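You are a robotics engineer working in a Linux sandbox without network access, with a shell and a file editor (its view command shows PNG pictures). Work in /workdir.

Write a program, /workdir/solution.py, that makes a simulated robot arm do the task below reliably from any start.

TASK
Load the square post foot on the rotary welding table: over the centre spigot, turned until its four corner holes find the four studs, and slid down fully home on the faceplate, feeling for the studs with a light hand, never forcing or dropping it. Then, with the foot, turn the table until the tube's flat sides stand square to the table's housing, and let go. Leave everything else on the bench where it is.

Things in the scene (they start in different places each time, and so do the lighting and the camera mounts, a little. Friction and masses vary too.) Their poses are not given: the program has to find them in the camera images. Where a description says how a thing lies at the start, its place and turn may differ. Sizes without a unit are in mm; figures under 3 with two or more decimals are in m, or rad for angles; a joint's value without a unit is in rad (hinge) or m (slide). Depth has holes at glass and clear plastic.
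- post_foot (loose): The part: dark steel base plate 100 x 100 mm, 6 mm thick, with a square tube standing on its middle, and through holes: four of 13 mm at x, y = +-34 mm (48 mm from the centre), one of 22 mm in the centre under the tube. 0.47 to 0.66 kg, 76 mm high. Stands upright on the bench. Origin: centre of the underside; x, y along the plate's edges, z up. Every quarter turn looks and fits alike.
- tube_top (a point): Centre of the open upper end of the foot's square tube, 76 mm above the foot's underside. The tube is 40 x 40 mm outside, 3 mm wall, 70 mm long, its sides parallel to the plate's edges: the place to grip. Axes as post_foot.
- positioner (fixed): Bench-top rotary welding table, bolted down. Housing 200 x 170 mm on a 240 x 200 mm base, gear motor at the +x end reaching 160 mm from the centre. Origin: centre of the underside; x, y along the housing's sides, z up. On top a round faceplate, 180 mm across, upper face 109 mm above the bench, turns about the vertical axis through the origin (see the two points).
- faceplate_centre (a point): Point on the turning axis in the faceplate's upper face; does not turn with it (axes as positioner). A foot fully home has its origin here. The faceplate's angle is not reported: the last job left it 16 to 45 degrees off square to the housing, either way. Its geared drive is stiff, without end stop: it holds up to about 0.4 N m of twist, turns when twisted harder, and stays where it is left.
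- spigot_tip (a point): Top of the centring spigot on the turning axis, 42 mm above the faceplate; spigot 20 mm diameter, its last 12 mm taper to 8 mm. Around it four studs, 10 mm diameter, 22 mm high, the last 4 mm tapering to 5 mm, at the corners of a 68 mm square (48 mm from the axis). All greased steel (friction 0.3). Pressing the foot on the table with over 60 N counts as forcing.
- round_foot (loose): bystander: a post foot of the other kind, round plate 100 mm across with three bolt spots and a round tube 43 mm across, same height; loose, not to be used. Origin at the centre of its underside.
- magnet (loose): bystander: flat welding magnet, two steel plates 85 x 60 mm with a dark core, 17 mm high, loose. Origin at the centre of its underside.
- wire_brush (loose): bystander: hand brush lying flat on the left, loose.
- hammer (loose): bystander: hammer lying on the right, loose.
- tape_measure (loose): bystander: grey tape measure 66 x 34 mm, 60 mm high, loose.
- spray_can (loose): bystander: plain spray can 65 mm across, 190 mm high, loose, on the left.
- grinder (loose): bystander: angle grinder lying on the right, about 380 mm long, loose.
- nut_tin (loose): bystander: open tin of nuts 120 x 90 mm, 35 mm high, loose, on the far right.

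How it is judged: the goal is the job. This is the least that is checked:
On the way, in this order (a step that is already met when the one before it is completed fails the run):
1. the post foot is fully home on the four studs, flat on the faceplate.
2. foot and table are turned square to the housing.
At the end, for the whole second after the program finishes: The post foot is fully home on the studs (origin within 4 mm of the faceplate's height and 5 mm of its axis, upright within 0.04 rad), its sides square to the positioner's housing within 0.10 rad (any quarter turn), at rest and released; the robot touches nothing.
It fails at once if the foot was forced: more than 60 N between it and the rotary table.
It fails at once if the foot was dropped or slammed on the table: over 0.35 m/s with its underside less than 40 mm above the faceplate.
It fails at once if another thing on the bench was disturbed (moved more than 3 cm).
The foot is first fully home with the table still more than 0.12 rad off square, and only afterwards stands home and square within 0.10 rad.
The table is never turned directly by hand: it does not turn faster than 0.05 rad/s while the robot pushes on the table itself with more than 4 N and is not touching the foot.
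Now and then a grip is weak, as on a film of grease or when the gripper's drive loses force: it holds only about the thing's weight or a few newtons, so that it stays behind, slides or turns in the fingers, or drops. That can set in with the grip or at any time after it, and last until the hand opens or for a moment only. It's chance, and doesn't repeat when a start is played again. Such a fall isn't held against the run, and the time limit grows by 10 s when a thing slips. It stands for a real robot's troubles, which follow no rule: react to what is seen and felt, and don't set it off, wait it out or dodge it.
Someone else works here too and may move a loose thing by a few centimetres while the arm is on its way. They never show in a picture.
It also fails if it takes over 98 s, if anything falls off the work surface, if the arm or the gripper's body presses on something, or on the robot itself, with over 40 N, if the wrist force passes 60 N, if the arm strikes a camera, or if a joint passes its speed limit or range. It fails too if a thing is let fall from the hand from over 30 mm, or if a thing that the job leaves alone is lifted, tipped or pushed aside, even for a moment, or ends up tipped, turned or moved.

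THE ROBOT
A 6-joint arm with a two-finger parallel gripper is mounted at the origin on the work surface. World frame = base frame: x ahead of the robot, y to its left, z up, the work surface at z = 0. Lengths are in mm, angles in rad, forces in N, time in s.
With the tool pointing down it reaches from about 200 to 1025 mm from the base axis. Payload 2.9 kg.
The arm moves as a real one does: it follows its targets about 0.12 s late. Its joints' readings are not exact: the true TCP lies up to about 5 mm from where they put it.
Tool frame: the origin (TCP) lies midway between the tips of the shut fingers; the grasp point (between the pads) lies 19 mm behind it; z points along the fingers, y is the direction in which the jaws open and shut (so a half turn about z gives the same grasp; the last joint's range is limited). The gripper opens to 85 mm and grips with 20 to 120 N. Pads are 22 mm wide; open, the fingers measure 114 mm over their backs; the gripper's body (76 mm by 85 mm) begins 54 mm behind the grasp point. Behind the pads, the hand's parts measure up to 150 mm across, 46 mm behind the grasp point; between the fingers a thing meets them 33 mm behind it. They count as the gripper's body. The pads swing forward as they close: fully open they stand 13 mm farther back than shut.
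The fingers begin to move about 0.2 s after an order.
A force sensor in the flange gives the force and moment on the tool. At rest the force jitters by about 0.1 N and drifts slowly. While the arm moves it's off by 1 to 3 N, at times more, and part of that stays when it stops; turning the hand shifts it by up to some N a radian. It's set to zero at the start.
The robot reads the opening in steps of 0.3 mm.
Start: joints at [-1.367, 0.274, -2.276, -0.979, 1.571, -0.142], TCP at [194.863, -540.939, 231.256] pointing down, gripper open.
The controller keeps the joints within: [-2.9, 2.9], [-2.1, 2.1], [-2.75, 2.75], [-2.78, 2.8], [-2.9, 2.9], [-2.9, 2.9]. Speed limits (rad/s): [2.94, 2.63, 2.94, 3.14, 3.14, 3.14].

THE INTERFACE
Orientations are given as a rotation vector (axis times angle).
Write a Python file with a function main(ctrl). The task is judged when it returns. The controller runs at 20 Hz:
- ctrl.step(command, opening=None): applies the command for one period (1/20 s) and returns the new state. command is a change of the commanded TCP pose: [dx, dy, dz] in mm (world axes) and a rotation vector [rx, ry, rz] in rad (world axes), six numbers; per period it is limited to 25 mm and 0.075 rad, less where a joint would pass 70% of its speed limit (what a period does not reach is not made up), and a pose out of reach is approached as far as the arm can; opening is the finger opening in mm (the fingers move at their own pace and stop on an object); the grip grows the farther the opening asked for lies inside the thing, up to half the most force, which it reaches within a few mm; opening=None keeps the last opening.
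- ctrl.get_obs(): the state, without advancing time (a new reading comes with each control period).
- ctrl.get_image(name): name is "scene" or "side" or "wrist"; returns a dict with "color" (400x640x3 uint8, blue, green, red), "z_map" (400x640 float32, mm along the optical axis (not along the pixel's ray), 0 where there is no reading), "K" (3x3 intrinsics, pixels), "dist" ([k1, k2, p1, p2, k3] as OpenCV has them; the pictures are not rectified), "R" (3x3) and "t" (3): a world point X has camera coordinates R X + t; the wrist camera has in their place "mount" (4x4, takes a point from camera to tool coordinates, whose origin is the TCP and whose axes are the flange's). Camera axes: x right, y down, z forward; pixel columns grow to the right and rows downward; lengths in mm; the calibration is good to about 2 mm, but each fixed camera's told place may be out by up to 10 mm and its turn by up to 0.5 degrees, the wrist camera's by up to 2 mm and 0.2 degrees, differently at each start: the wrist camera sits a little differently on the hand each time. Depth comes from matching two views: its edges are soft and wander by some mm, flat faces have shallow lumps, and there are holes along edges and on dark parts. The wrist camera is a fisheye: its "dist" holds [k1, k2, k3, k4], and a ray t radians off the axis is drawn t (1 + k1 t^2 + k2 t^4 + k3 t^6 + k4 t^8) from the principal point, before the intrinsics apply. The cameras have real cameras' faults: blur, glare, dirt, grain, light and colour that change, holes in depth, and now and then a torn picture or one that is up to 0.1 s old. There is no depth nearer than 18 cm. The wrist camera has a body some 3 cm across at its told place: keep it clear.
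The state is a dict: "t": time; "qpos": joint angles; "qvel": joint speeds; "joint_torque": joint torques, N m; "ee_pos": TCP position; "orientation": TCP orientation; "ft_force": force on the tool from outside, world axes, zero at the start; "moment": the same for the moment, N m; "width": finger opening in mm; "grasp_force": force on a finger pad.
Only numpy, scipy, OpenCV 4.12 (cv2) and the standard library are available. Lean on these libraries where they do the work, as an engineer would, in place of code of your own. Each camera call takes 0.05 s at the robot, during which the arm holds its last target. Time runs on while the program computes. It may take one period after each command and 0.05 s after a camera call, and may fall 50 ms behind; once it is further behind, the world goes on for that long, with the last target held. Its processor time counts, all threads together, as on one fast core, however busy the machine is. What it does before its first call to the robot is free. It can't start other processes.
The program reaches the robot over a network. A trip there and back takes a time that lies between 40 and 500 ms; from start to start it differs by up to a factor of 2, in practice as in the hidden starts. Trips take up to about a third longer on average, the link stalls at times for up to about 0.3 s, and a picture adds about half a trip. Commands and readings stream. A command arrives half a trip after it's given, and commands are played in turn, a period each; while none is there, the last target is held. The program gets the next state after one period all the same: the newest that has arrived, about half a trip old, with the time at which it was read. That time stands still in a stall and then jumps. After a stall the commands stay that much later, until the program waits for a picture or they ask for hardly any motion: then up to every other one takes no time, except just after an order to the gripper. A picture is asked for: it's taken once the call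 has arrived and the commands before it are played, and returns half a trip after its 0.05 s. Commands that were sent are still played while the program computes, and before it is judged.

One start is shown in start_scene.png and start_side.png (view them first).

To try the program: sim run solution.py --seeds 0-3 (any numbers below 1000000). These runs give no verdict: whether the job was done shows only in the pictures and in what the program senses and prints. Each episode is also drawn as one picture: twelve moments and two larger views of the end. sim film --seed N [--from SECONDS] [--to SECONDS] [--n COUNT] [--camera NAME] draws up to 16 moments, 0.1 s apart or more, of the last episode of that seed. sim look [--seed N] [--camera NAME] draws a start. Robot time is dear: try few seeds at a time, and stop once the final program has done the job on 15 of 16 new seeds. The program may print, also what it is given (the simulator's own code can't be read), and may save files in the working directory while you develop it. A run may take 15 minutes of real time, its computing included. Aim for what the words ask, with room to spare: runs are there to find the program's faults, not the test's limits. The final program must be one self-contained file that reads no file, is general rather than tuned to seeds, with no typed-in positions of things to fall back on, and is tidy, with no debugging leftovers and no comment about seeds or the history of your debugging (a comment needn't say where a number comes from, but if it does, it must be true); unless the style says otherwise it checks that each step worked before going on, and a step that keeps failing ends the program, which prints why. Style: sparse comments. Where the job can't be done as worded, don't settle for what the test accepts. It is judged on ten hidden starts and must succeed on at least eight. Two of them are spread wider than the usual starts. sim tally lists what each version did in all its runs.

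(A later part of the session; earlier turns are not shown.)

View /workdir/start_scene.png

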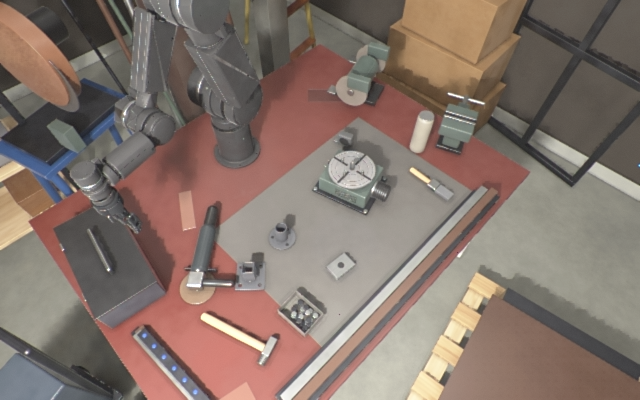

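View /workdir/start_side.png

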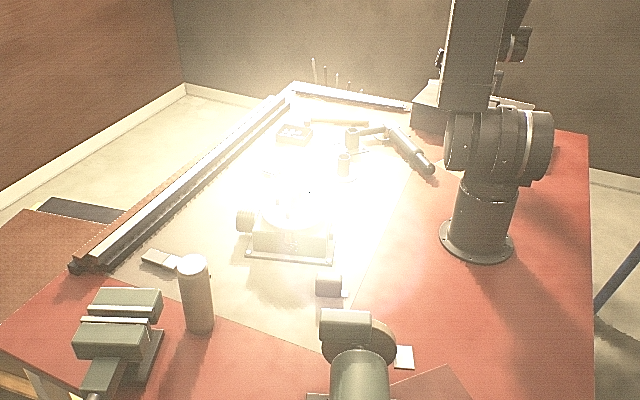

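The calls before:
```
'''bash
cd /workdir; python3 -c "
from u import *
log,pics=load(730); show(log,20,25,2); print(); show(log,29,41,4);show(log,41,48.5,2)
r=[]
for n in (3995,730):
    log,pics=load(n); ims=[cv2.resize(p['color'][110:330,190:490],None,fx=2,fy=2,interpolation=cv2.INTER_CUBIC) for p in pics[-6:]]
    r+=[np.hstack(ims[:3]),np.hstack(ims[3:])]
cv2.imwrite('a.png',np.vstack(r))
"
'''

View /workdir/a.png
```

```text
20.01 [ 628.15 -248.99   50.11] [ 1.64 -1.05  0.96] -0.371 -0.371 [ 2.12 -1.4 ] F [ 1.62  2.56 -6.59] M [ 0.02 -0.01  0.05] 39.4 61
20.10 [ 628.15 -248.99   50.11] [ 1.06 -0.73  0.62] -0.371 -0.371 [ 1.12 -0.86] F [ 1.23  2.73 -7.08] M [0.02 0.   0.05] 39.4 61
20.43 [ 628.15 -248.99   49.75] [ 0.28 -0.3   0.89] -0.371 -0.371 [ 0.08 -0.29] F [ 1.51  2.77 -6.78] M [ 0.02 -0.01  0.04] 39.4 61
20.54 [ 628.15 -248.99   48.06] [ 0.28 -0.31  2.61] -0.371 -0.370 [ 0.11 -0.31] F [ 1.6   2.65 -6.33] M [ 0.   -0.03  0.04] 39.4 61
20.64 [ 628.15 -248.99   45.44] [ 0.28 -0.31  5.24] -0.371 -0.370 [ 0.11 -0.31] F [ 1.68  2.66 -6.44] M [ 0.01 -0.03  0.05] 39.4 61
20.73 [ 628.15 -248.99   43.14] [ 0.28 -0.31  7.53] -0.371 -0.370 [ 0.12 -0.31] F [ 1.46  2.37 -6.38] M [ 0.03 -0.01  0.05] 39.4 61
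20.84 [ 628.15 -248.99   42.17] [ 0.66 -0.52  8.75] -0.371 -0.370 [ 1.87 -1.27] F [ 1.52  2.37 -6.02] M [0.02 0.01 0.05] 39.4 61
20.93 [ 628.15 -248.99   42.06] [ 0.78 -0.59  7.03] -0.371 -0.370 [ 3.31 -2.05] F [ 1.83  2.33 -5.53] M [-0.01 -0.03  0.06] 39.4 61
21.03 [ 628.15 -248.99   41.96] [-0.39  0.05  2.76] -0.371 -0.370 [-0.38 -0.04] F [ 1.34  2.74 -6.28] M [0.01 0.01 0.06] 39.4 61
21.14 [ 628.15 -248.99   41.86] [-1.14  0.46  0.22] -0.371 -0.370 [-2.78  1.26] F [ 1.54  2.23 -6.71] M [0.01 0.   0.06] 39.4 61
21.23 [ 628.15 -248.99   41.76] [-1.14  0.46  0.03] -0.371 -0.370 [-2.67  1.21] F [ 2.12  2.13 -6.4 ] M [-0.   -0.03  0.05] 39.4 61
21.34 [ 628.15 -248.99   41.66] [-1.    0.39  0.3 ] -0.371 -0.370 [-2.05  0.86] F [ 1.81  2.65 -6.12] M [ 0.01 -0.02  0.05] 39.4 61
21.43 [ 628.15 -248.99   41.56] [-0.93  0.35  0.48] -0.371 -0.370 [-1.76  0.71] F [ 1.74  2.6  -5.69] M [ 0.   -0.03  0.04] 39.4 61
21.54 [ 628.15 -248.99   41.46] [-0.87  0.31  0.66] -0.371 -0.370 [-1.46  0.55] F [ 1.93  2.68 -5.78] M [ 0.   -0.02  0.06] 39.4 61
21.63 [ 628.15 -248.99   41.36] [-1.01  0.4   0.27] -0.371 -0.370 [-1.93  0.8 ] F [ 1.82  2.36 -5.62] M [ 0.   -0.02  0.04] 39.4 61
21.74 [ 628.15 -248.99   41.26] [-0.9   0.33 -0.08] -0.371 -0.370 [-1.99  0.83] F [ 0.59  2.62 -4.67] M [-0.02  0.08  0.02] 39.4 61
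21.84 [ 628.15 -248.99   41.16] [-0.25 -0.02  0.26] -0.371 -0.370 [-1.04  0.32] F [ 1.7   3.15 -5.28] M [-0.01 -0.05  0.05] 39.4 61
21.92 [ 628.15 -248.99   41.06] [-0.05 -0.13  0.46] -0.371 -0.370 [-0.71  0.14] F [ 1.34  3.   -5.4 ] M [ 0.   -0.03  0.05] 39.4 61
22.01 [ 628.15 -248.99   40.96] [-0.05 -0.13  0.54] -0.371 -0.370 [-0.73  0.15] F [ 1.49  2.95 -5.73] M [ 0.01 -0.02  0.05] 39.4 61
22.14 [ 628.15 -248.99   40.86] [-0.09 -0.11  0.51] -0.371 -0.370 [-0.89  0.24] F [ 1.34  3.15 -6.2 ] M [0.03 0.   0.04] 39.4 61
22.23 [ 628.15 -248.99   40.76] [ 0.09 -0.21  0.75] -0.371 -0.370 [-0.03 -0.23] F [ 1.56  2.73 -5.65] M [ 0.01 -0.03  0.04] 39.4 61
22.34 [ 628.15 -248.99   40.66] [ 0.04 -0.18  0.68] -0.371 -0.370 [-0.23 -0.12] F [ 1.43  2.85 -5.51] M [ 0.01 -0.01  0.05] 39.4 61
22.44 [ 628.15 -248.99   40.56] [-0.02 -0.14  0.62] -0.371 -0.370 [-0.44 -0.01] F [ 1.54  2.75 -5.46] M [ 0.02 -0.02  0.05] 39.4 61
22.51 [ 628.15 -248.99   40.46] [-0.06 -0.12  0.63] -0.371 -0.370 [-0.55  0.06] F [ 0.57  3.45 -3.61] M [0.08 0.09 0.03] 39.4 61
22.64 [ 628.15 -248.99   40.36] [ 0.01 -0.17  0.72] -0.371 -0.370 [-0.21 -0.14] F [ 0.96  2.9  -4.91] M [-0.   -0.01  0.05] 39.4 61
22.74 [ 628.15 -248.99   40.26] [ 0.05 -0.17  0.79] -0.371 -0.370 [-0.02 -0.24] F [-1.13  5.19  0.11] M [ 0.27  0.47 -0.03] 39.4 62
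22.83 [ 628.15 -248.99   40.16] [ 0.07 -0.18  0.88] -0.371 -0.370 [ 0.09 -0.3 ] F [-2.25  6.24  2.77] M [ 0.41  0.71 -0.04] 39.4 62
22.93 [ 628.15 -248.99   40.06] [ 0.38 -0.36  1.01] -0.371 -0.370 [ 0.47 -0.51] F [ 1.59  3.46 -4.8 ] M [0.03 0.01 0.05] 39.4 61
23.03 [ 628.15 -248.99   40.01] [ 0.57 -0.46  1.02] -0.371 -0.370 [ 0.68 -0.63] F [-5.8   7.4   7.93] M [ 0.57  1.32 -0.04] 39.4 62
23.12 [ 628.15 -248.99   40.01] [ 0.57 -0.46  1.02] -0.371 -0.370 [ 0.68 -0.63] F [-5.83  7.45  8.28] M [ 0.57  1.33 -0.  ] 39.4 62
23.24 [ 628.15 -248.99   40.01] [ 0.57 -0.46  1.01] -0.371 -0.370 [ 0.67 -0.63] F [-5.77  7.38  8.08] M [ 0.58  1.32 -0.02] 39.4 62
23.34 [ 628.15 -248.99   40.01] [ 0.6  -0.49  1.04] -0.371 -0.370 [ 0.84 -0.72] F [-0.    3.86 -3.23] M [0.03 0.23 0.  ] 39.4 61
23.44 [ 628.15 -248.99   40.01] [ 0.6  -0.49  1.04] -0.371 -0.370 [ 0.85 -0.72] F [ 0.22  3.83 -3.39] M [0.04 0.24 0.01] 39.4 61
23.54 [ 628.15 -248.99   40.01] [ 0.6  -0.49  1.04] -0.371 -0.370 [ 0.84 -0.71] F [ 0.18  4.   -3.02] M [ 0.05  0.22 -0.  ] 39.4 61
23.64 [ 628.15 -248.99   40.01] [ 0.62 -0.49  1.01] -0.371 -0.370 [ 0.89 -0.76] F [-5.04  6.67  9.55] M [ 0.48  1.19 -0.  ] 39.4 62
23.73 [ 628.15 -248.99   40.01] [ 0.72 -0.54  1.  ] -0.371 -0.370 [ 1.48 -1.08] F [-12.07  10.12  17.56] M [1.12 2.53 0.01] 39.4 64
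23.83 [ 628.15 -248.99   40.01] [ 0.72 -0.54  1.  ] -0.371 -0.370 [ 1.5  -1.09] F [-12.25   9.92  17.46] M [1.13 2.58 0.  ] 39.4 64
23.93 [ 628.15 -248.99   40.01] [ 0.72 -0.54  1.  ] -0.371 -0.370 [ 1.5  -1.09] F [-12.38  10.19  17.36] M [ 1.15  2.59 -0.  ] 39.4 64
24.04 [ 628.15 -248.99   40.08] [ 0.72 -0.54  0.93] -0.371 -0.370 [ 1.5  -1.09] F [-12.33  10.25  17.36] M [ 1.14  2.58 -0.  ] 39.4 64
24.14 [ 628.15 -248.99   41.72] [ 0.72 -0.54 -0.71] -0.371 -0.370 [ 1.49 -1.09] F [-12.27  10.39  17.13] M [1.15 2.58 0.  ] 39.4 64
24.23 [ 628.15 -248.99   47.03] [ 0.72 -0.54 -6.02] -0.371 -0.370 [ 1.49 -1.09] F [-12.37  10.13  17.37] M [ 1.14  2.58 -0.01] 39.4 64
24.34 [ 628.15 -248.99   56.98] [  0.72  -0.54 -15.97] -0.371 -0.370 [ 1.49 -1.09] F [-12.28  10.24  17.34] M [1.15 2.58 0.01] 39.4 64
24.44 [ 628.15 -248.99   71.58] [  0.62  -0.5  -30.52] -0.371 -0.370 [ 0.79 -0.67] F [ 4.72  2.15 -0.06] M [-0.25 -0.44  0.06] 39.4 62
24.54 [ 628.15 -248.99   90.04] [ -0.51   0.12 -45.95] -0.371 -0.370 [-6.24  3.15] F [ 1.83  2.42 -9.34] M [0.05 0.05 0.05] 39.4 61
24.62 [ 628.15 -248.99  111.04] [  0.57  -0.48 -57.06] -0.371 -0.370 [-4.78  2.35] F [ 1.17  2.89 -8.46] M [ 0.   -0.03  0.04] 39.4 61
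24.74 [ 628.15 -248.99  132.92] [  2.    -1.25 -55.24] -0.371 -0.370 [ 0.4  -0.46] F [ 2.73  3.59 -7.85] M [ 0.01 -0.03  0.05] 39.4 61
24.83 [ 628.15 -248.99  153.92] [  2.14  -1.32 -57.67] -0.371 -0.370 [ 1.15 -0.87] F [ 1.78  2.92 -7.4 ] M [ 0.02 -0.    0.04] 39.4 61
24.93 [ 628.15 -248.99  172.38] [  1.39  -0.91 -55.18] -0.371 -0.370 [ 0.1 -0.3] F [ 2.74  2.84 -6.69] M [ 0.02 -0.03  0.06] 39.4 61

29.03 [442.59 240.17 203.95] [-0.01 -0.47  0.66] -0.674 -0.675 [0.33 1.11] F [ 1.99  2.14 -5.64] M [ 0.01 -0.02  0.05] 39.4 61
29.23 [442.59 240.17 203.95] [ 0.17 -0.41  0.64] -0.674 -0.675 [0.15 1.05] F [ 2.17  2.1  -6.08] M [ 0.02 -0.01  0.04] 39.4 61
29.67 [442.59 240.17 203.7 ] [-0.08 -0.01  0.73] -0.674 -0.674 [-0.3  0.9] F [ 2.15  2.14 -5.82] M [ 0.   -0.02  0.04] 39.4 61
29.86 [442.59 240.17 202.7 ] [-0.13  0.02  1.57] -0.674 -0.674 [-0.6   0.79] F [ 2.18  1.91 -5.54] M [ 0.01 -0.01  0.04] 39.4 61
30.06 [442.59 240.17 201.7 ] [-0.45 -0.1   1.13] -0.674 -0.674 [-3.34 -0.16] F [ 1.32  1.51 -5.1 ] M [-0.02 -0.04  0.02] 39.4 61
30.25 [442.59 240.17 200.7 ] [ 0.48 -0.04  1.84] -0.674 -0.674 [-0.74 -0.44] F [ 1.23  2.46 -5.69] M [-0.01 -0.02  0.04] 39.4 61
30.47 [442.59 240.17 199.7 ] [1.48 0.26 2.67] -0.674 -0.674 [2.11 0.37] F [ 1.91  2.66 -5.99] M [ 0.01 -0.01  0.05] 39.4 61
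30.67 [442.59 240.17 198.7 ] [1.81 0.38 2.97] -0.674 -0.674 [3.11 0.71] F [ 1.54  2.86 -5.65] M [ 0.01 -0.04  0.05] 39.4 61
30.86 [442.59 240.17 197.7 ] [ 0.29 -0.15  1.91] -0.674 -0.674 [ 0.46 -0.21] F [ 1.86  1.83 -5.36] M [-0.   -0.02  0.04] 39.4 61
31.07 [442.59 240.17 196.7 ] [ 0.2  -0.18  1.82] -0.674 -0.674 [ 0.4  -0.23] F [ 1.8   1.85 -5.6 ] M [ 0.01 -0.02  0.04] 39.4 61
31.26 [442.59 240.17 195.7 ] [ 0.05 -0.23  1.77] -0.674 -0.674 [ 0.15 -0.31] F [ 1.25  1.68 -5.37] M [ 0.02 -0.01  0.03] 39.4 61
31.46 [442.59 240.17 194.7 ] [ 0.02 -0.24  1.75] -0.674 -0.674 [ 0.12 -0.33] F [ 1.33  1.54 -5.15] M [-0.01 -0.02  0.03] 39.4 61
31.67 [442.59 240.17 193.7 ] [ 0.01 -0.25  1.7 ] -0.674 -0.674 [ 0.1  -0.34] F [ 0.92  1.6  -5.78] M [ 0.   -0.01  0.03] 39.4 61
31.85 [442.59 240.17 192.7 ] [ 0.   -0.25  1.78] -0.674 -0.674 [ 0.09 -0.34] F [ 0.46  2.   -5.33] M [ 0.   -0.01  0.04] 39.4 61
32.07 [442.59 240.17 191.7 ] [ 0.   -0.25  1.69] -0.674 -0.674 [ 0.08 -0.34] F [ 1.18  1.98 -5.59] M [-0.01 -0.02  0.02] 39.4 61
32.27 [442.59 240.17 190.7 ] [ 0.   -0.25  1.69] -0.674 -0.674 [ 0.08 -0.34] F [ 0.8   1.56 -5.3 ] M [-0.   -0.03  0.05] 39.4 61
32.47 [442.59 240.17 189.7 ] [-0.   -0.25  1.69] -0.674 -0.674 [ 0.08 -0.34] F [ 0.87  2.04 -4.96] M [-0.   -0.03  0.03] 39.4 61
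32.67 [442.59 240.17 188.7 ] [-0.   -0.25  1.69] -0.674 -0.674 [ 0.08 -0.34] F [ 0.86  1.77 -5.24] M [-0.    0.    0.03] 39.4 61
32.87 [442.59 240.17 187.7 ] [ 0.   -0.25  1.69] -0.674 -0.674 [ 0.09 -0.34] F [ 1.18  1.94 -5.19] M [-0.   -0.01  0.04] 39.4 61
33.06 [442.59 240.17 186.7 ] [-0.01 -0.25  1.75] -0.674 -0.674 [ 0.06 -0.35] F [ 0.65  1.46 -5.  ] M [-0.02 -0.02  0.03] 39.4 61
33.27 [442.59 240.17 185.7 ] [ 0.   -0.25  1.74] -0.674 -0.674 [ 0.1  -0.33] F [ 1.26  1.59 -5.19] M [ 0.   -0.04  0.04] 39.4 61
33.46 [442.59 240.17 184.7 ] [-0.   -0.25  1.77] -0.674 -0.674 [ 0.07 -0.34] F [ 0.88  1.57 -5.52] M [-0.02 -0.02  0.03] 39.4 61
33.67 [442.59 240.17 183.7 ] [ 0.   -0.25  1.73] -0.674 -0.674 [ 0.08 -0.34] F [ 0.81  1.71 -5.77] M [ 0.   -0.03  0.01] 39.4 61
33.85 [442.59 240.17 182.7 ] [-0.   -0.25  1.82] -0.674 -0.674 [ 0.08 -0.34] F [ 1.31  1.78 -5.7 ] M [-0.01  0.    0.03] 39.4 61
34.07 [442.59 240.17 181.7 ] [-0.   -0.25  1.73] -0.674 -0.674 [ 0.08 -0.34] F [ 1.48  1.15 -5.71] M [ 0.01 -0.03  0.02] 39.4 61
34.23 [442.59 240.17 180.7 ] [ 0.04 -0.33  1.9 ] -0.674 -0.674 [ 0.08 -0.34] F [ 1.28  1.44 -5.38] M [-0.   -0.03  0.03] 39.4 61
34.47 [442.59 240.17 179.7 ] [ 0.21 -0.63  1.73] -0.674 -0.674 [ 0.08 -0.34] F [ 0.88  1.09 -5.13] M [-0.03 -0.01  0.02] 39.4 61
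34.66 [442.59 240.17 178.7 ] [ 0.28 -0.62  1.84] -0.674 -0.675 [ 0.29 -0.29] F [ 1.93  1.17 -4.09] M [-0.11 -0.14  0.04] 39.4 61
34.87 [442.59 240.17 177.7 ] [ 0.36 -0.6   1.87] -0.674 -0.675 [ 0.49 -0.26] F [ 3.42  0.13 -4.87] M [-0.37 -0.47  0.05] 39.4 61
35.07 [442.59 240.14 176.7 ] [ 0.37 -0.58  1.86] -0.674 -0.675 [ 0.51 -0.28] F [ 4.27 -0.45 -3.66] M [-0.52 -0.67  0.04] 39.4 61
35.26 [442.61 240.11 175.7 ] [ 0.34 -0.56  1.9 ] -0.674 -0.675 [ 0.5 -0.3] F [ 4.6  -0.7  -3.39] M [-0.62 -0.84  0.03] 39.4 61
35.46 [442.63 240.06 174.7 ] [ 0.29 -0.52  1.89] -0.674 -0.675 [ 0.47 -0.33] F [ 4.94 -1.19 -2.96] M [-0.69 -0.97  0.03] 39.4 61
35.66 [442.68 239.99 173.7 ] [ 0.24 -0.46  1.89] -0.674 -0.675 [ 0.47 -0.34] F [ 5.11 -1.35 -3.18] M [-0.76 -1.04  0.02] 39.4 61
35.87 [442.73 239.92 172.7 ] [ 0.21 -0.38  1.86] -0.674 -0.675 [ 0.52 -0.32] F [ 5.14 -1.09 -2.61] M [-0.8  -1.06  0.03] 39.4 61
36.05 [442.78 239.85 171.7 ] [ 0.17 -0.31  1.94] -0.674 -0.675 [ 0.52 -0.33] F [ 5.31 -1.58 -2.43] M [-0.81 -1.07  0.03] 39.4 61
36.27 [442.83 239.78 170.7 ] [ 0.13 -0.24  1.85] -0.674 -0.675 [ 0.49 -0.34] F [ 4.85 -1.27 -2.69] M [-0.78 -1.05  0.02] 39.4 61
36.47 [442.87 239.7  169.7 ] [ 0.09 -0.16  1.85] -0.674 -0.675 [ 0.49 -0.34] F [ 4.99 -1.83 -2.72] M [-0.79 -1.03  0.03] 39.4 61
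36.67 [442.93 239.61 168.7 ] [ 0.03 -0.07  1.85] -0.674 -0.675 [ 0.48 -0.34] F [ 5.48 -1.8  -3.04] M [-0.77 -1.02  0.04] 39.4 61
36.86 [442.99 239.52 167.7 ] [-0.02  0.02  1.89] -0.674 -0.675 [ 0.47 -0.34] F [ 5.33 -2.15 -3.36] M [-0.79 -1.03  0.04] 39.4 61
37.07 [443.05 239.41 166.7 ] [-0.07  0.13  1.84] -0.674 -0.675 [ 0.46 -0.34] F [ 5.57 -1.98 -2.66] M [-0.79 -1.02  0.03] 39.4 61
37.27 [443.11 239.33 165.7 ] [-0.14  0.22  1.84] -0.674 -0.675 [ 0.46 -0.34] F [ 5.25 -1.62 -3.18] M [-0.79 -1.03  0.03] 39.4 61
37.47 [443.17 239.25 164.7 ] [-0.19  0.29  1.84] -0.674 -0.675 [ 0.44 -0.35] F [ 5.75 -1.69 -3.16] M [-0.8  -1.    0.04] 39.4 61
37.67 [443.24 239.18 163.7 ] [-0.25  0.37  1.83] -0.674 -0.675 [ 0.42 -0.36] F [ 5.59 -1.63 -3.53] M [-0.79 -0.98  0.04] 39.4 61
37.86 [443.31 239.1  162.7 ] [-0.31  0.46  1.86] -0.674 -0.675 [ 0.38 -0.37] F [ 5.32 -1.23 -3.45] M [-0.78 -0.95  0.02] 39.4 61
38.06 [443.34 239.08 161.7 ] [-0.28  0.16  1.72] -0.674 -0.676 [-0.42  0.52] F [ 3.85  1.04 -4.79] M [-0.3  -0.61  0.03] 39.4 61
38.26 [443.34 239.08 160.7 ] [-0.26 -0.13  1.59] -0.674 -0.676 [-0.86  0.58] F [ 3.36  1.45 -5.22] M [-0.12 -0.31  0.04] 39.4 61
38.47 [443.34 239.08 159.7 ] [-0.18 -0.19  1.58] -0.674 -0.677 [-0.77  0.62] F [ 2.09  1.16 -5.54] M [-0.05 -0.12  0.04] 39.4 61
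38.65 [443.34 239.08 158.7 ] [-0.11 -0.19  1.72] -0.674 -0.675 [-0.62  0.69] F [ 2.26  1.95 -5.46] M [-0.01 -0.03  0.05] 39.4 61
38.87 [443.34 239.08 157.7 ] [-0.03 -0.19  1.69] -0.674 -0.675 [-0.43  0.75] F [ 1.66  2.04 -5.76] M [ 0.   -0.01  0.04] 39.4 61
38.92 [443.34 239.08 156.7 ] [-0.02 -0.19  2.45] -0.674 -0.675 [-0.4   0.76] F [ 1.55  1.87 -5.45] M [ 0.   -0.03  0.04] 39.4 61
39.26 [443.34 239.08 155.7 ] [-0.08 -0.23  2.02] -0.674 -0.673 [-0.76  0.63] F [ 1.51  2.37 -5.13] M [-0.01 -0.02  0.03] 39.4 61
39.47 [443.34 239.08 154.7 ] [ 0.35 -0.08  3.1 ] -0.674 -0.673 [0.82 1.18] F [ 0.95  2.2  -5.24] M [-0.   -0.02  0.04] 39.4 61
39.64 [443.34 239.08 153.7 ] [ 0.04 -0.19  2.63] -0.674 -0.673 [-0.46  0.74] F [ 1.65  2.04 -5.06] M [-0.01 -0.02  0.02] 39.4 61
39.85 [443.34 239.08 152.7 ] [-0.12 -0.24  2.57] -0.674 -0.673 [-0.64  0.68] F [ 0.79  2.04 -5.85] M [ 0.01 -0.01  0.03] 39.4 61
40.06 [443.34 239.08 151.9 ] [-0.02 -0.2   2.42] -0.674 -0.673 [-0.39  0.76] F [ 1.03  1.68 -5.73] M [ 0.01 -0.02  0.03] 39.4 61
40.27 [443.34 239.08 151.7 ] [-0.   -0.2   1.59] -0.674 -0.673 [-0.35  0.78] F [ 1.    1.89 -5.66] M [-0.   -0.01  0.02] 39.4 61
40.47 [443.34 239.08 151.5 ] [-0.02 -0.21  0.81] -0.674 -0.673 [-0.49  0.73] F [ 0.86  2.16 -5.39] M [ 0.02 -0.02  0.03] 39.4 61
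40.67 [443.34 239.08 151.3 ] [ 0.   -0.2   0.67] -0.674 -0.673 [-0.38  0.77] F [ 1.11  2.13 -5.31] M [ 0.   -0.01  0.04] 39.4 61
40.87 [443.34 239.08 151.1 ] [ 0.04 -0.18  0.75] -0.674 -0.673 [-0.19  0.83] F [ 1.36  2.   -5.38] M [ 0.   -0.01  0.04] 39.4 61
41.00 [443.34 239.08 150.95] [ 0.03 -0.19  0.74] -0.674 -0.673 [-0.26  0.81] F [ 1.62  2.21 -5.27] M [ 0.01 -0.04  0.05] 39.4 61
41.12 [443.34 239.08 150.85] [ 0.02 -0.19  0.71] -0.674 -0.673 [-0.29  0.8 ] F [ 1.71  2.21 -5.13] M [-0.01 -0.02  0.05] 39.4 61
41.22 [443.34 239.08 150.75] [ 0.02 -0.19  0.71] -0.674 -0.673 [-0.32  0.79] F [ 1.79  1.96 -5.45] M [-0.01 -0.04  0.04] 39.4 61
41.32 [443.34 239.08 150.65] [ 0.03 -0.23  0.72] -0.674 -0.673 [-0.23  0.61] F [ 1.33  2.56 -5.16] M [ 0.05 -0.01  0.05] 39.4 61
41.39 [443.34 239.08 150.55] [ 0.11 -0.46  0.75] -0.674 -0.673 [ 0.12 -0.41] F [ 1.11  2.04 -5.25] M [ 0.01 -0.04  0.04] 39.4 61
41.46 [443.34 239.08 150.45] [ 0.11 -0.46  0.78] -0.674 -0.673 [ 0.11 -0.4 ] F [ 1.06  1.78 -4.59] M [-0.01 -0.02  0.02] 39.4 61
41.62 [443.34 239.08 150.35] [ 0.11 -0.46  0.72] -0.674 -0.673 [ 0.09 -0.41] F [ 1.    2.15 -5.26] M [-0.01 -0.04  0.04] 39.4 61
41.72 [443.34 239.08 150.25] [ 0.11 -0.46  0.74] -0.674 -0.673 [ 0.09 -0.41] F [ 0.81  1.96 -5.02] M [-0.01 -0.03  0.03] 39.4 61
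41.82 [443.34 239.08 150.15] [ 0.13 -0.46  0.73] -0.674 -0.673 [ 0.18 -0.38] F [ 0.82  1.77 -4.72] M [-0.   -0.03  0.02] 39.4 61
41.92 [443.34 239.08 150.05] [ 0.1  -0.47  0.67] -0.674 -0.673 [ 0.07 -0.42] F [ 0.68  2.13 -4.92] M [-0.01 -0.01  0.03] 39.4 61
42.00 [443.34 239.08 149.95] [ 0.1  -0.47  0.68] -0.674 -0.673 [ 0.05 -0.42] F [ 1.16  1.95 -4.78] M [-0.01 -0.03  0.03] 39.4 61
42.10 [443.34 239.08 149.85] [ 0.11 -0.47  0.7 ] -0.674 -0.673 [ 0.09 -0.42] F [ 1.13  1.97 -5.  ] M [-0.   -0.03  0.04] 39.4 61
42.21 [443.34 239.08 149.75] [ 0.11 -0.46  0.71] -0.674 -0.673 [ 0.11 -0.4 ] F [ 1.11  1.97 -4.88] M [ 0.   -0.02  0.03] 39.4 61
42.31 [443.34 239.08 149.65] [ 0.11 -0.46  0.71] -0.674 -0.673 [ 0.11 -0.41] F [ 1.32  1.77 -4.85] M [ 0.   -0.02  0.04] 39.4 61
42.42 [443.34 239.08 149.55] [ 0.14 -0.45  0.72] -0.674 -0.673 [ 0.2  -0.37] F [ 0.42  2.04 -4.  ] M [-0.01  0.02  0.03] 39.4 61
42.52 [443.34 239.08 149.45] [ 0.19 -0.43  0.8 ] -0.674 -0.673 [ 0.42 -0.3 ] F [ 0.17  1.62 -2.56] M [-0.03  0.09  0.04] 39.4 61
42.62 [443.34 239.08 149.35] [ 0.25 -0.42  0.87] -0.674 -0.673 [ 0.64 -0.22] F [-0.87  1.13 -0.49] M [-0.11  0.2   0.05] 39.4 62
42.72 [443.34 239.08 149.65] [ 0.31 -0.4   0.55] -0.674 -0.673 [ 0.86 -0.15] F [-1.79  0.5   2.41] M [-0.19  0.36  0.05] 39.4 62
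42.82 [443.34 239.08 149.65] [ 0.34 -0.39  0.53] -0.674 -0.673 [ 1.01 -0.11] F [-3.23 -0.62  5.29] M [-0.3   0.56  0.05] 39.4 62
42.91 [443.34 239.08 149.65] [ 0.34 -0.39  0.53] -0.674 -0.673 [ 1.01 -0.1 ] F [-3.21 -0.64  5.32] M [-0.28  0.58  0.07] 39.4 62
43.01 [443.34 239.08 149.65] [ 0.34 -0.39  0.53] -0.674 -0.673 [ 1.01 -0.11] F [-3.33 -0.65  5.31] M [-0.28  0.59  0.06] 39.4 62
43.11 [443.34 239.08 149.65] [ 0.34 -0.39  0.53] -0.674 -0.673 [ 1.   -0.11] F [-3.35 -0.54  5.14] M [-0.28  0.57  0.06] 39.4 62
43.44 [443.34 239.08 149.67] [ 0.34 -0.37  0.51] -0.674 -0.675 [ 1.   -0.07] F [-1.18  2.24  2.08] M [0.21 0.14 0.13] 39.4 62
43.54 [443.34 239.08 150.02] [ 0.34 -0.37  0.16] -0.674 -0.675 [ 1.   -0.07] F [-1.05  2.01  1.98] M [0.22 0.14 0.15] 39.4 62
43.64 [443.34 239.08 150.51] [ 0.34 -0.37 -0.33] -0.674 -0.675 [ 1.   -0.07] F [-0.92  2.01  2.08] M [0.22 0.15 0.13] 39.4 62
43.73 [443.34 239.08 150.65] [ 0.34 -0.37 -0.47] -0.674 -0.675 [ 1.   -0.07] F [-0.88  2.08  1.99] M [0.21 0.15 0.13] 39.4 62
43.84 [443.33 239.08 150.65] [ 0.34 -0.38 -0.51] -0.694 -0.675 [ 0.76 -0.15] F [-0.04  2.27 17.85] M [ 0.33 -0.09  0.15] 39.4 64
43.94 [443.33 239.08 150.65] [ 0.34 -0.38 -0.52] -0.715 -0.675 [ 0.69 -0.17] F [ 0.29  2.05 22.78] M [ 0.34 -0.19  0.23] 39.4 65
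44.02 [443.33 239.08 150.65] [ 0.34 -0.38 -0.52] -0.735 -0.683 [ 0.68 -0.18] F [ 0.45  1.7  24.01] M [ 0.26 -0.18  0.52] 39.4 65
44.12 [443.32 239.08 150.65] [ 0.34 -0.38 -0.52] -0.755 -0.701 [ 0.67 -0.2 ] F [-0.48  0.64 25.28] M [ 0.15 -0.04  0.46] 39.4 65
44.24 [443.31 239.08 150.65] [ 0.35 -0.39 -0.52] -0.776 -0.726 [ 0.67 -0.2 ] F [-2.21  0.19 25.8 ] M [0.02 0.18 0.45] 39.4 65
44.33 [443.26 239.08 150.65] [ 0.39 -0.38 -0.53] -0.796 -0.745 [ 0.66 -0.21] F [-2.67 -0.37 26.54] M [-0.09  0.37  0.46] 39.4 65
44.43 [443.19 239.06 150.65] [ 0.45 -0.37 -0.53] -0.816 -0.765 [ 0.65 -0.22] F [-4.25 -0.94 28.04] M [-0.2   0.56  0.45] 39.4 65
44.53 [443.11 239.02 150.65] [ 0.53 -0.34 -0.53] -0.837 -0.785 [ 0.65 -0.23] F [-4.55 -2.29 28.3 ] M [-0.3   0.75  0.44] 39.4 65
44.64 [443.01 238.97 150.65] [ 0.62 -0.29 -0.53] -0.857 -0.807 [ 0.64 -0.24] F [-5.84 -2.62 29.34] M [-0.42  0.96  0.45] 39.4 66
44.73 [442.89 238.9  150.65] [ 0.74 -0.22 -0.53] -0.877 -0.826 [ 0.64 -0.24] F [-7.26 -3.49 30.47] M [-0.53  1.13  0.46] 39.4 66
44.84 [442.74 238.82 150.65] [ 0.89 -0.14 -0.54] -0.898 -0.848 [ 0.63 -0.25] F [-8.03 -4.43 31.77] M [-0.67  1.33  0.46] 39.4 66
44.93 [442.58 238.71 150.65] [ 1.05 -0.04 -0.54] -0.918 -0.866 [ 0.63 -0.26] F [-9.26 -5.02 33.18] M [-0.78  1.49  0.45] 39.4 66
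45.04 [442.42 238.63 150.65] [ 1.22  0.06 -0.53] -0.938 -0.888 [ 0.64 -0.22] F [-5.71 -1.7  29.18] M [-0.26  0.84  0.46] 39.4 66
45.13 [442.29 238.58 150.65] [ 1.34  0.1  -0.53] -0.959 -0.907 [ 0.64 -0.22] F [-7.35 -2.63 30.49] M [-0.36  1.02  0.46] 39.4 66
45.24 [442.14 238.52 150.65] [ 1.49  0.16 -0.54] -0.979 -0.929 [ 0.63 -0.23] F [-9.07 -2.97 31.71] M [-0.47  1.22  0.43] 39.4 66
45.33 [441.96 238.46 150.65] [ 1.64  0.21 -0.54] -0.999 -0.948 [ 0.63 -0.23] F [-5.21 -1.87 32.41] M [-0.28  0.68  0.45] 39.4 66
45.43 [441.91 238.44 150.65] [ 1.66  0.23 -0.54] -1.020 -0.968 [ 0.63 -0.23] F [-0.15 -0.35 34.13] M [ 0.09 -0.29  0.45] 39.4 66
45.52 [441.91 238.42 150.65] [ 1.66  0.24 -0.54] -1.040 -0.985 [ 0.62 -0.24] F [-1.62 -1.13 34.4 ] M [-0.01 -0.14  0.45] 39.4 66
45.63 [441.87 238.38 150.65] [ 1.69  0.27 -0.54] -1.060 -1.007 [ 0.61 -0.24] F [-2.9  -2.04 35.44] M [-0.13  0.09  0.42] 39.4 66
45.74 [441.81 238.33 150.65] [ 1.75  0.33 -0.55] -1.081 -1.028 [ 0.61 -0.25] F [-4.04 -3.46 36.79] M [-0.23  0.29  0.43] 39.4 66
45.83 [441.73 238.25 150.65] [ 1.83  0.4  -0.55] -1.101 -1.046 [ 0.6  -0.26] F [-4.72 -3.27 37.82] M [-0.32  0.42  0.45] 39.4 66
45.93 [441.68 238.21 150.65] [ 1.84  0.42 -0.55] -1.121 -1.066 [ 0.6  -0.25] F [ 2.5   1.02 39.51] M [ 0.23 -0.98  0.42] 39.4 67
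46.04 [441.68 238.21 150.65] [ 1.83  0.43 -0.55] -1.142 -1.088 [ 0.6  -0.25] F [ 1.16 -0.72 40.22] M [ 0.14 -0.77  0.4 ] 39.4 67
46.12 [441.68 238.19 150.65] [ 1.83  0.44 -0.56] -1.162 -1.105 [ 0.59 -0.26] F [ 0.44 -0.19 40.62] M [ 0.08 -0.6   0.43] 39.4 67
46.18 [441.67 238.17 150.65] [ 1.83  0.46 -0.56] -1.182 -1.117 [ 0.59 -0.26] F [-0.64 -1.76 41.18] M [-0.   -0.48  0.41] 39.4 67
46.33 [441.65 238.13 150.65] [ 1.85  0.5  -0.56] -1.203 -1.147 [ 0.57 -0.27] F [-2.39 -1.94 44.2 ] M [-0.14 -0.19  0.4 ] 39.4 67
46.42 [441.6  238.08 150.65] [ 1.89  0.55 -0.56] -1.223 -1.159 [ 0.58 -0.27] F [-2.9  -1.85 44.06] M [-0.19 -0.08  0.45] 39.4 67
46.51 [441.54 238.03 150.65] [ 1.95  0.6  -0.56] -1.243 -1.172 [ 0.57 -0.27] F [-4.03 -2.76 44.76] M [-0.25  0.06  0.43] 39.4 67
46.62 [441.44 237.96 150.65] [ 2.03  0.66 -0.57] -1.264 -1.195 [ 0.56 -0.28] F [-4.19 -3.32 45.91] M [-0.24  0.04  0.44] 39.4 67
46.73 [441.44 237.96 150.65] [ 2.    0.65 -0.57] -1.264 -1.216 [ 0.56 -0.27] F [ 2.4  -0.39 47.11] M [ 0.2  -1.04  0.42] 39.4 68
46.83 [441.44 237.96 150.65] [ 1.99  0.65 -0.57] -1.264 -1.237 [ 0.55 -0.27] F [ 1.09 -0.72 47.84] M [ 0.13 -0.83  0.45] 39.4 68
46.94 [441.44 237.96 150.65] [ 1.99  0.64 -0.57] -1.264 -1.256 [ 0.54 -0.28] F [-0.9  -0.44 49.17] M [ 0.05 -0.63  0.38] 39.4 68
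47.03 [441.44 237.96 150.65] [ 1.99  0.64 -0.56] -1.264 -1.260 [ 0.62 -0.25] F [-1.1  -0.98 43.19] M [-0.01 -0.47  0.4 ] 39.4 67
47.13 [441.44 237.96 150.65] [ 1.99  0.65 -0.56] -1.264 -1.262 [ 0.63 -0.25] F [-1.37 -1.17 43.15] M [-0.02 -0.46  0.41] 39.4 67
47.24 [441.44 237.96 150.65] [ 1.99  0.65 -0.56] -1.264 -1.262 [ 0.63 -0.25] F [-1.13 -1.17 43.2 ] M [-0.02 -0.44  0.39] 39.4 67
47.33 [441.44 237.96 150.65] [ 1.99  0.65 -0.56] -1.264 -1.262 [ 0.63 -0.24] F [-1.24 -1.2  43.3 ] M [-0.02 -0.43  0.4 ] 39.4 67
47.44 [441.44 237.96 150.65] [ 1.99  0.64 -0.56] -1.264 -1.262 [ 0.63 -0.25] F [-1.32 -1.11 43.12] M [-0.02 -0.45  0.4 ] 39.4 67
47.54 [441.44 237.96 150.65] [ 1.99  0.65 -0.56] -1.264 -1.262 [ 0.63 -0.24] F [-1.37 -1.13 43.31] M [-0.03 -0.48  0.39] 39.4 67
47.62 [441.44 237.96 150.65] [ 0.78  0.11 -1.39] -1.264 -1.262 [-1.97 -1.12] F [-0.45  0.01 -0.28] M [-0.01  0.04  0.01] 47.7 0
47.74 [441.44 237.96 150.65] [-0.87 -0.71 -2.35] -1.264 -1.264 [-4.95 -2.14] F [0.67 0.81 0.64] M [-0.02 -0.01  0.02] 64.8 0
47.84 [441.44 237.96 150.65] [-0.9  -0.8  -2.38] -1.264 -1.264 [-5.05 -2.17] F [0.94 0.69 0.54] M [-0.01 -0.01  0.01] 72.0 0
47.94 [441.44 237.96 150.65] [-0.62 -0.73 -1.58] -1.264 -1.264 [-3.52 -1.65] F [1.31 0.55 0.74] M [-0.    0.    0.01] 72.0 0
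48.02 [441.44 237.96 150.65] [-0.3  -0.63 -0.62] -1.264 -1.264 [-1.68 -1.02] F [0.89 0.64 1.09] M [ 0.   -0.01  0.02] 72.0 0
48.14 [441.44 237.96 150.65] [-0.03 -0.53  0.21] -1.264 -1.264 [-0.11 -0.48] F [0.75 0.26 0.28] M [-0.01 -0.01  0.01] 72.0 0
48.23 [441.44 237.96 150.65] [ 0.03 -0.51  0.4 ] -1.264 -1.264 [ 0.27 -0.35] F [0.88 0.47 0.63] M [-0.01 -0.01  0.02] 72.0 0
48.32 [441.44 237.96 151.17] [-0.13 -0.57 -0.28] -1.264 -1.264 [-0.43 -0.59] F [0.79 0.27 0.43] M [-0.01 -0.01  0.01] 72.0 0
48.44 [441.44 237.96 154.24] [-0.19 -0.59 -3.4 ] -1.264 -1.264 [-0.68 -0.68] F [0.68 0.28 0.66] M [-0.01 -0.02  0.02] 72.0 0
```

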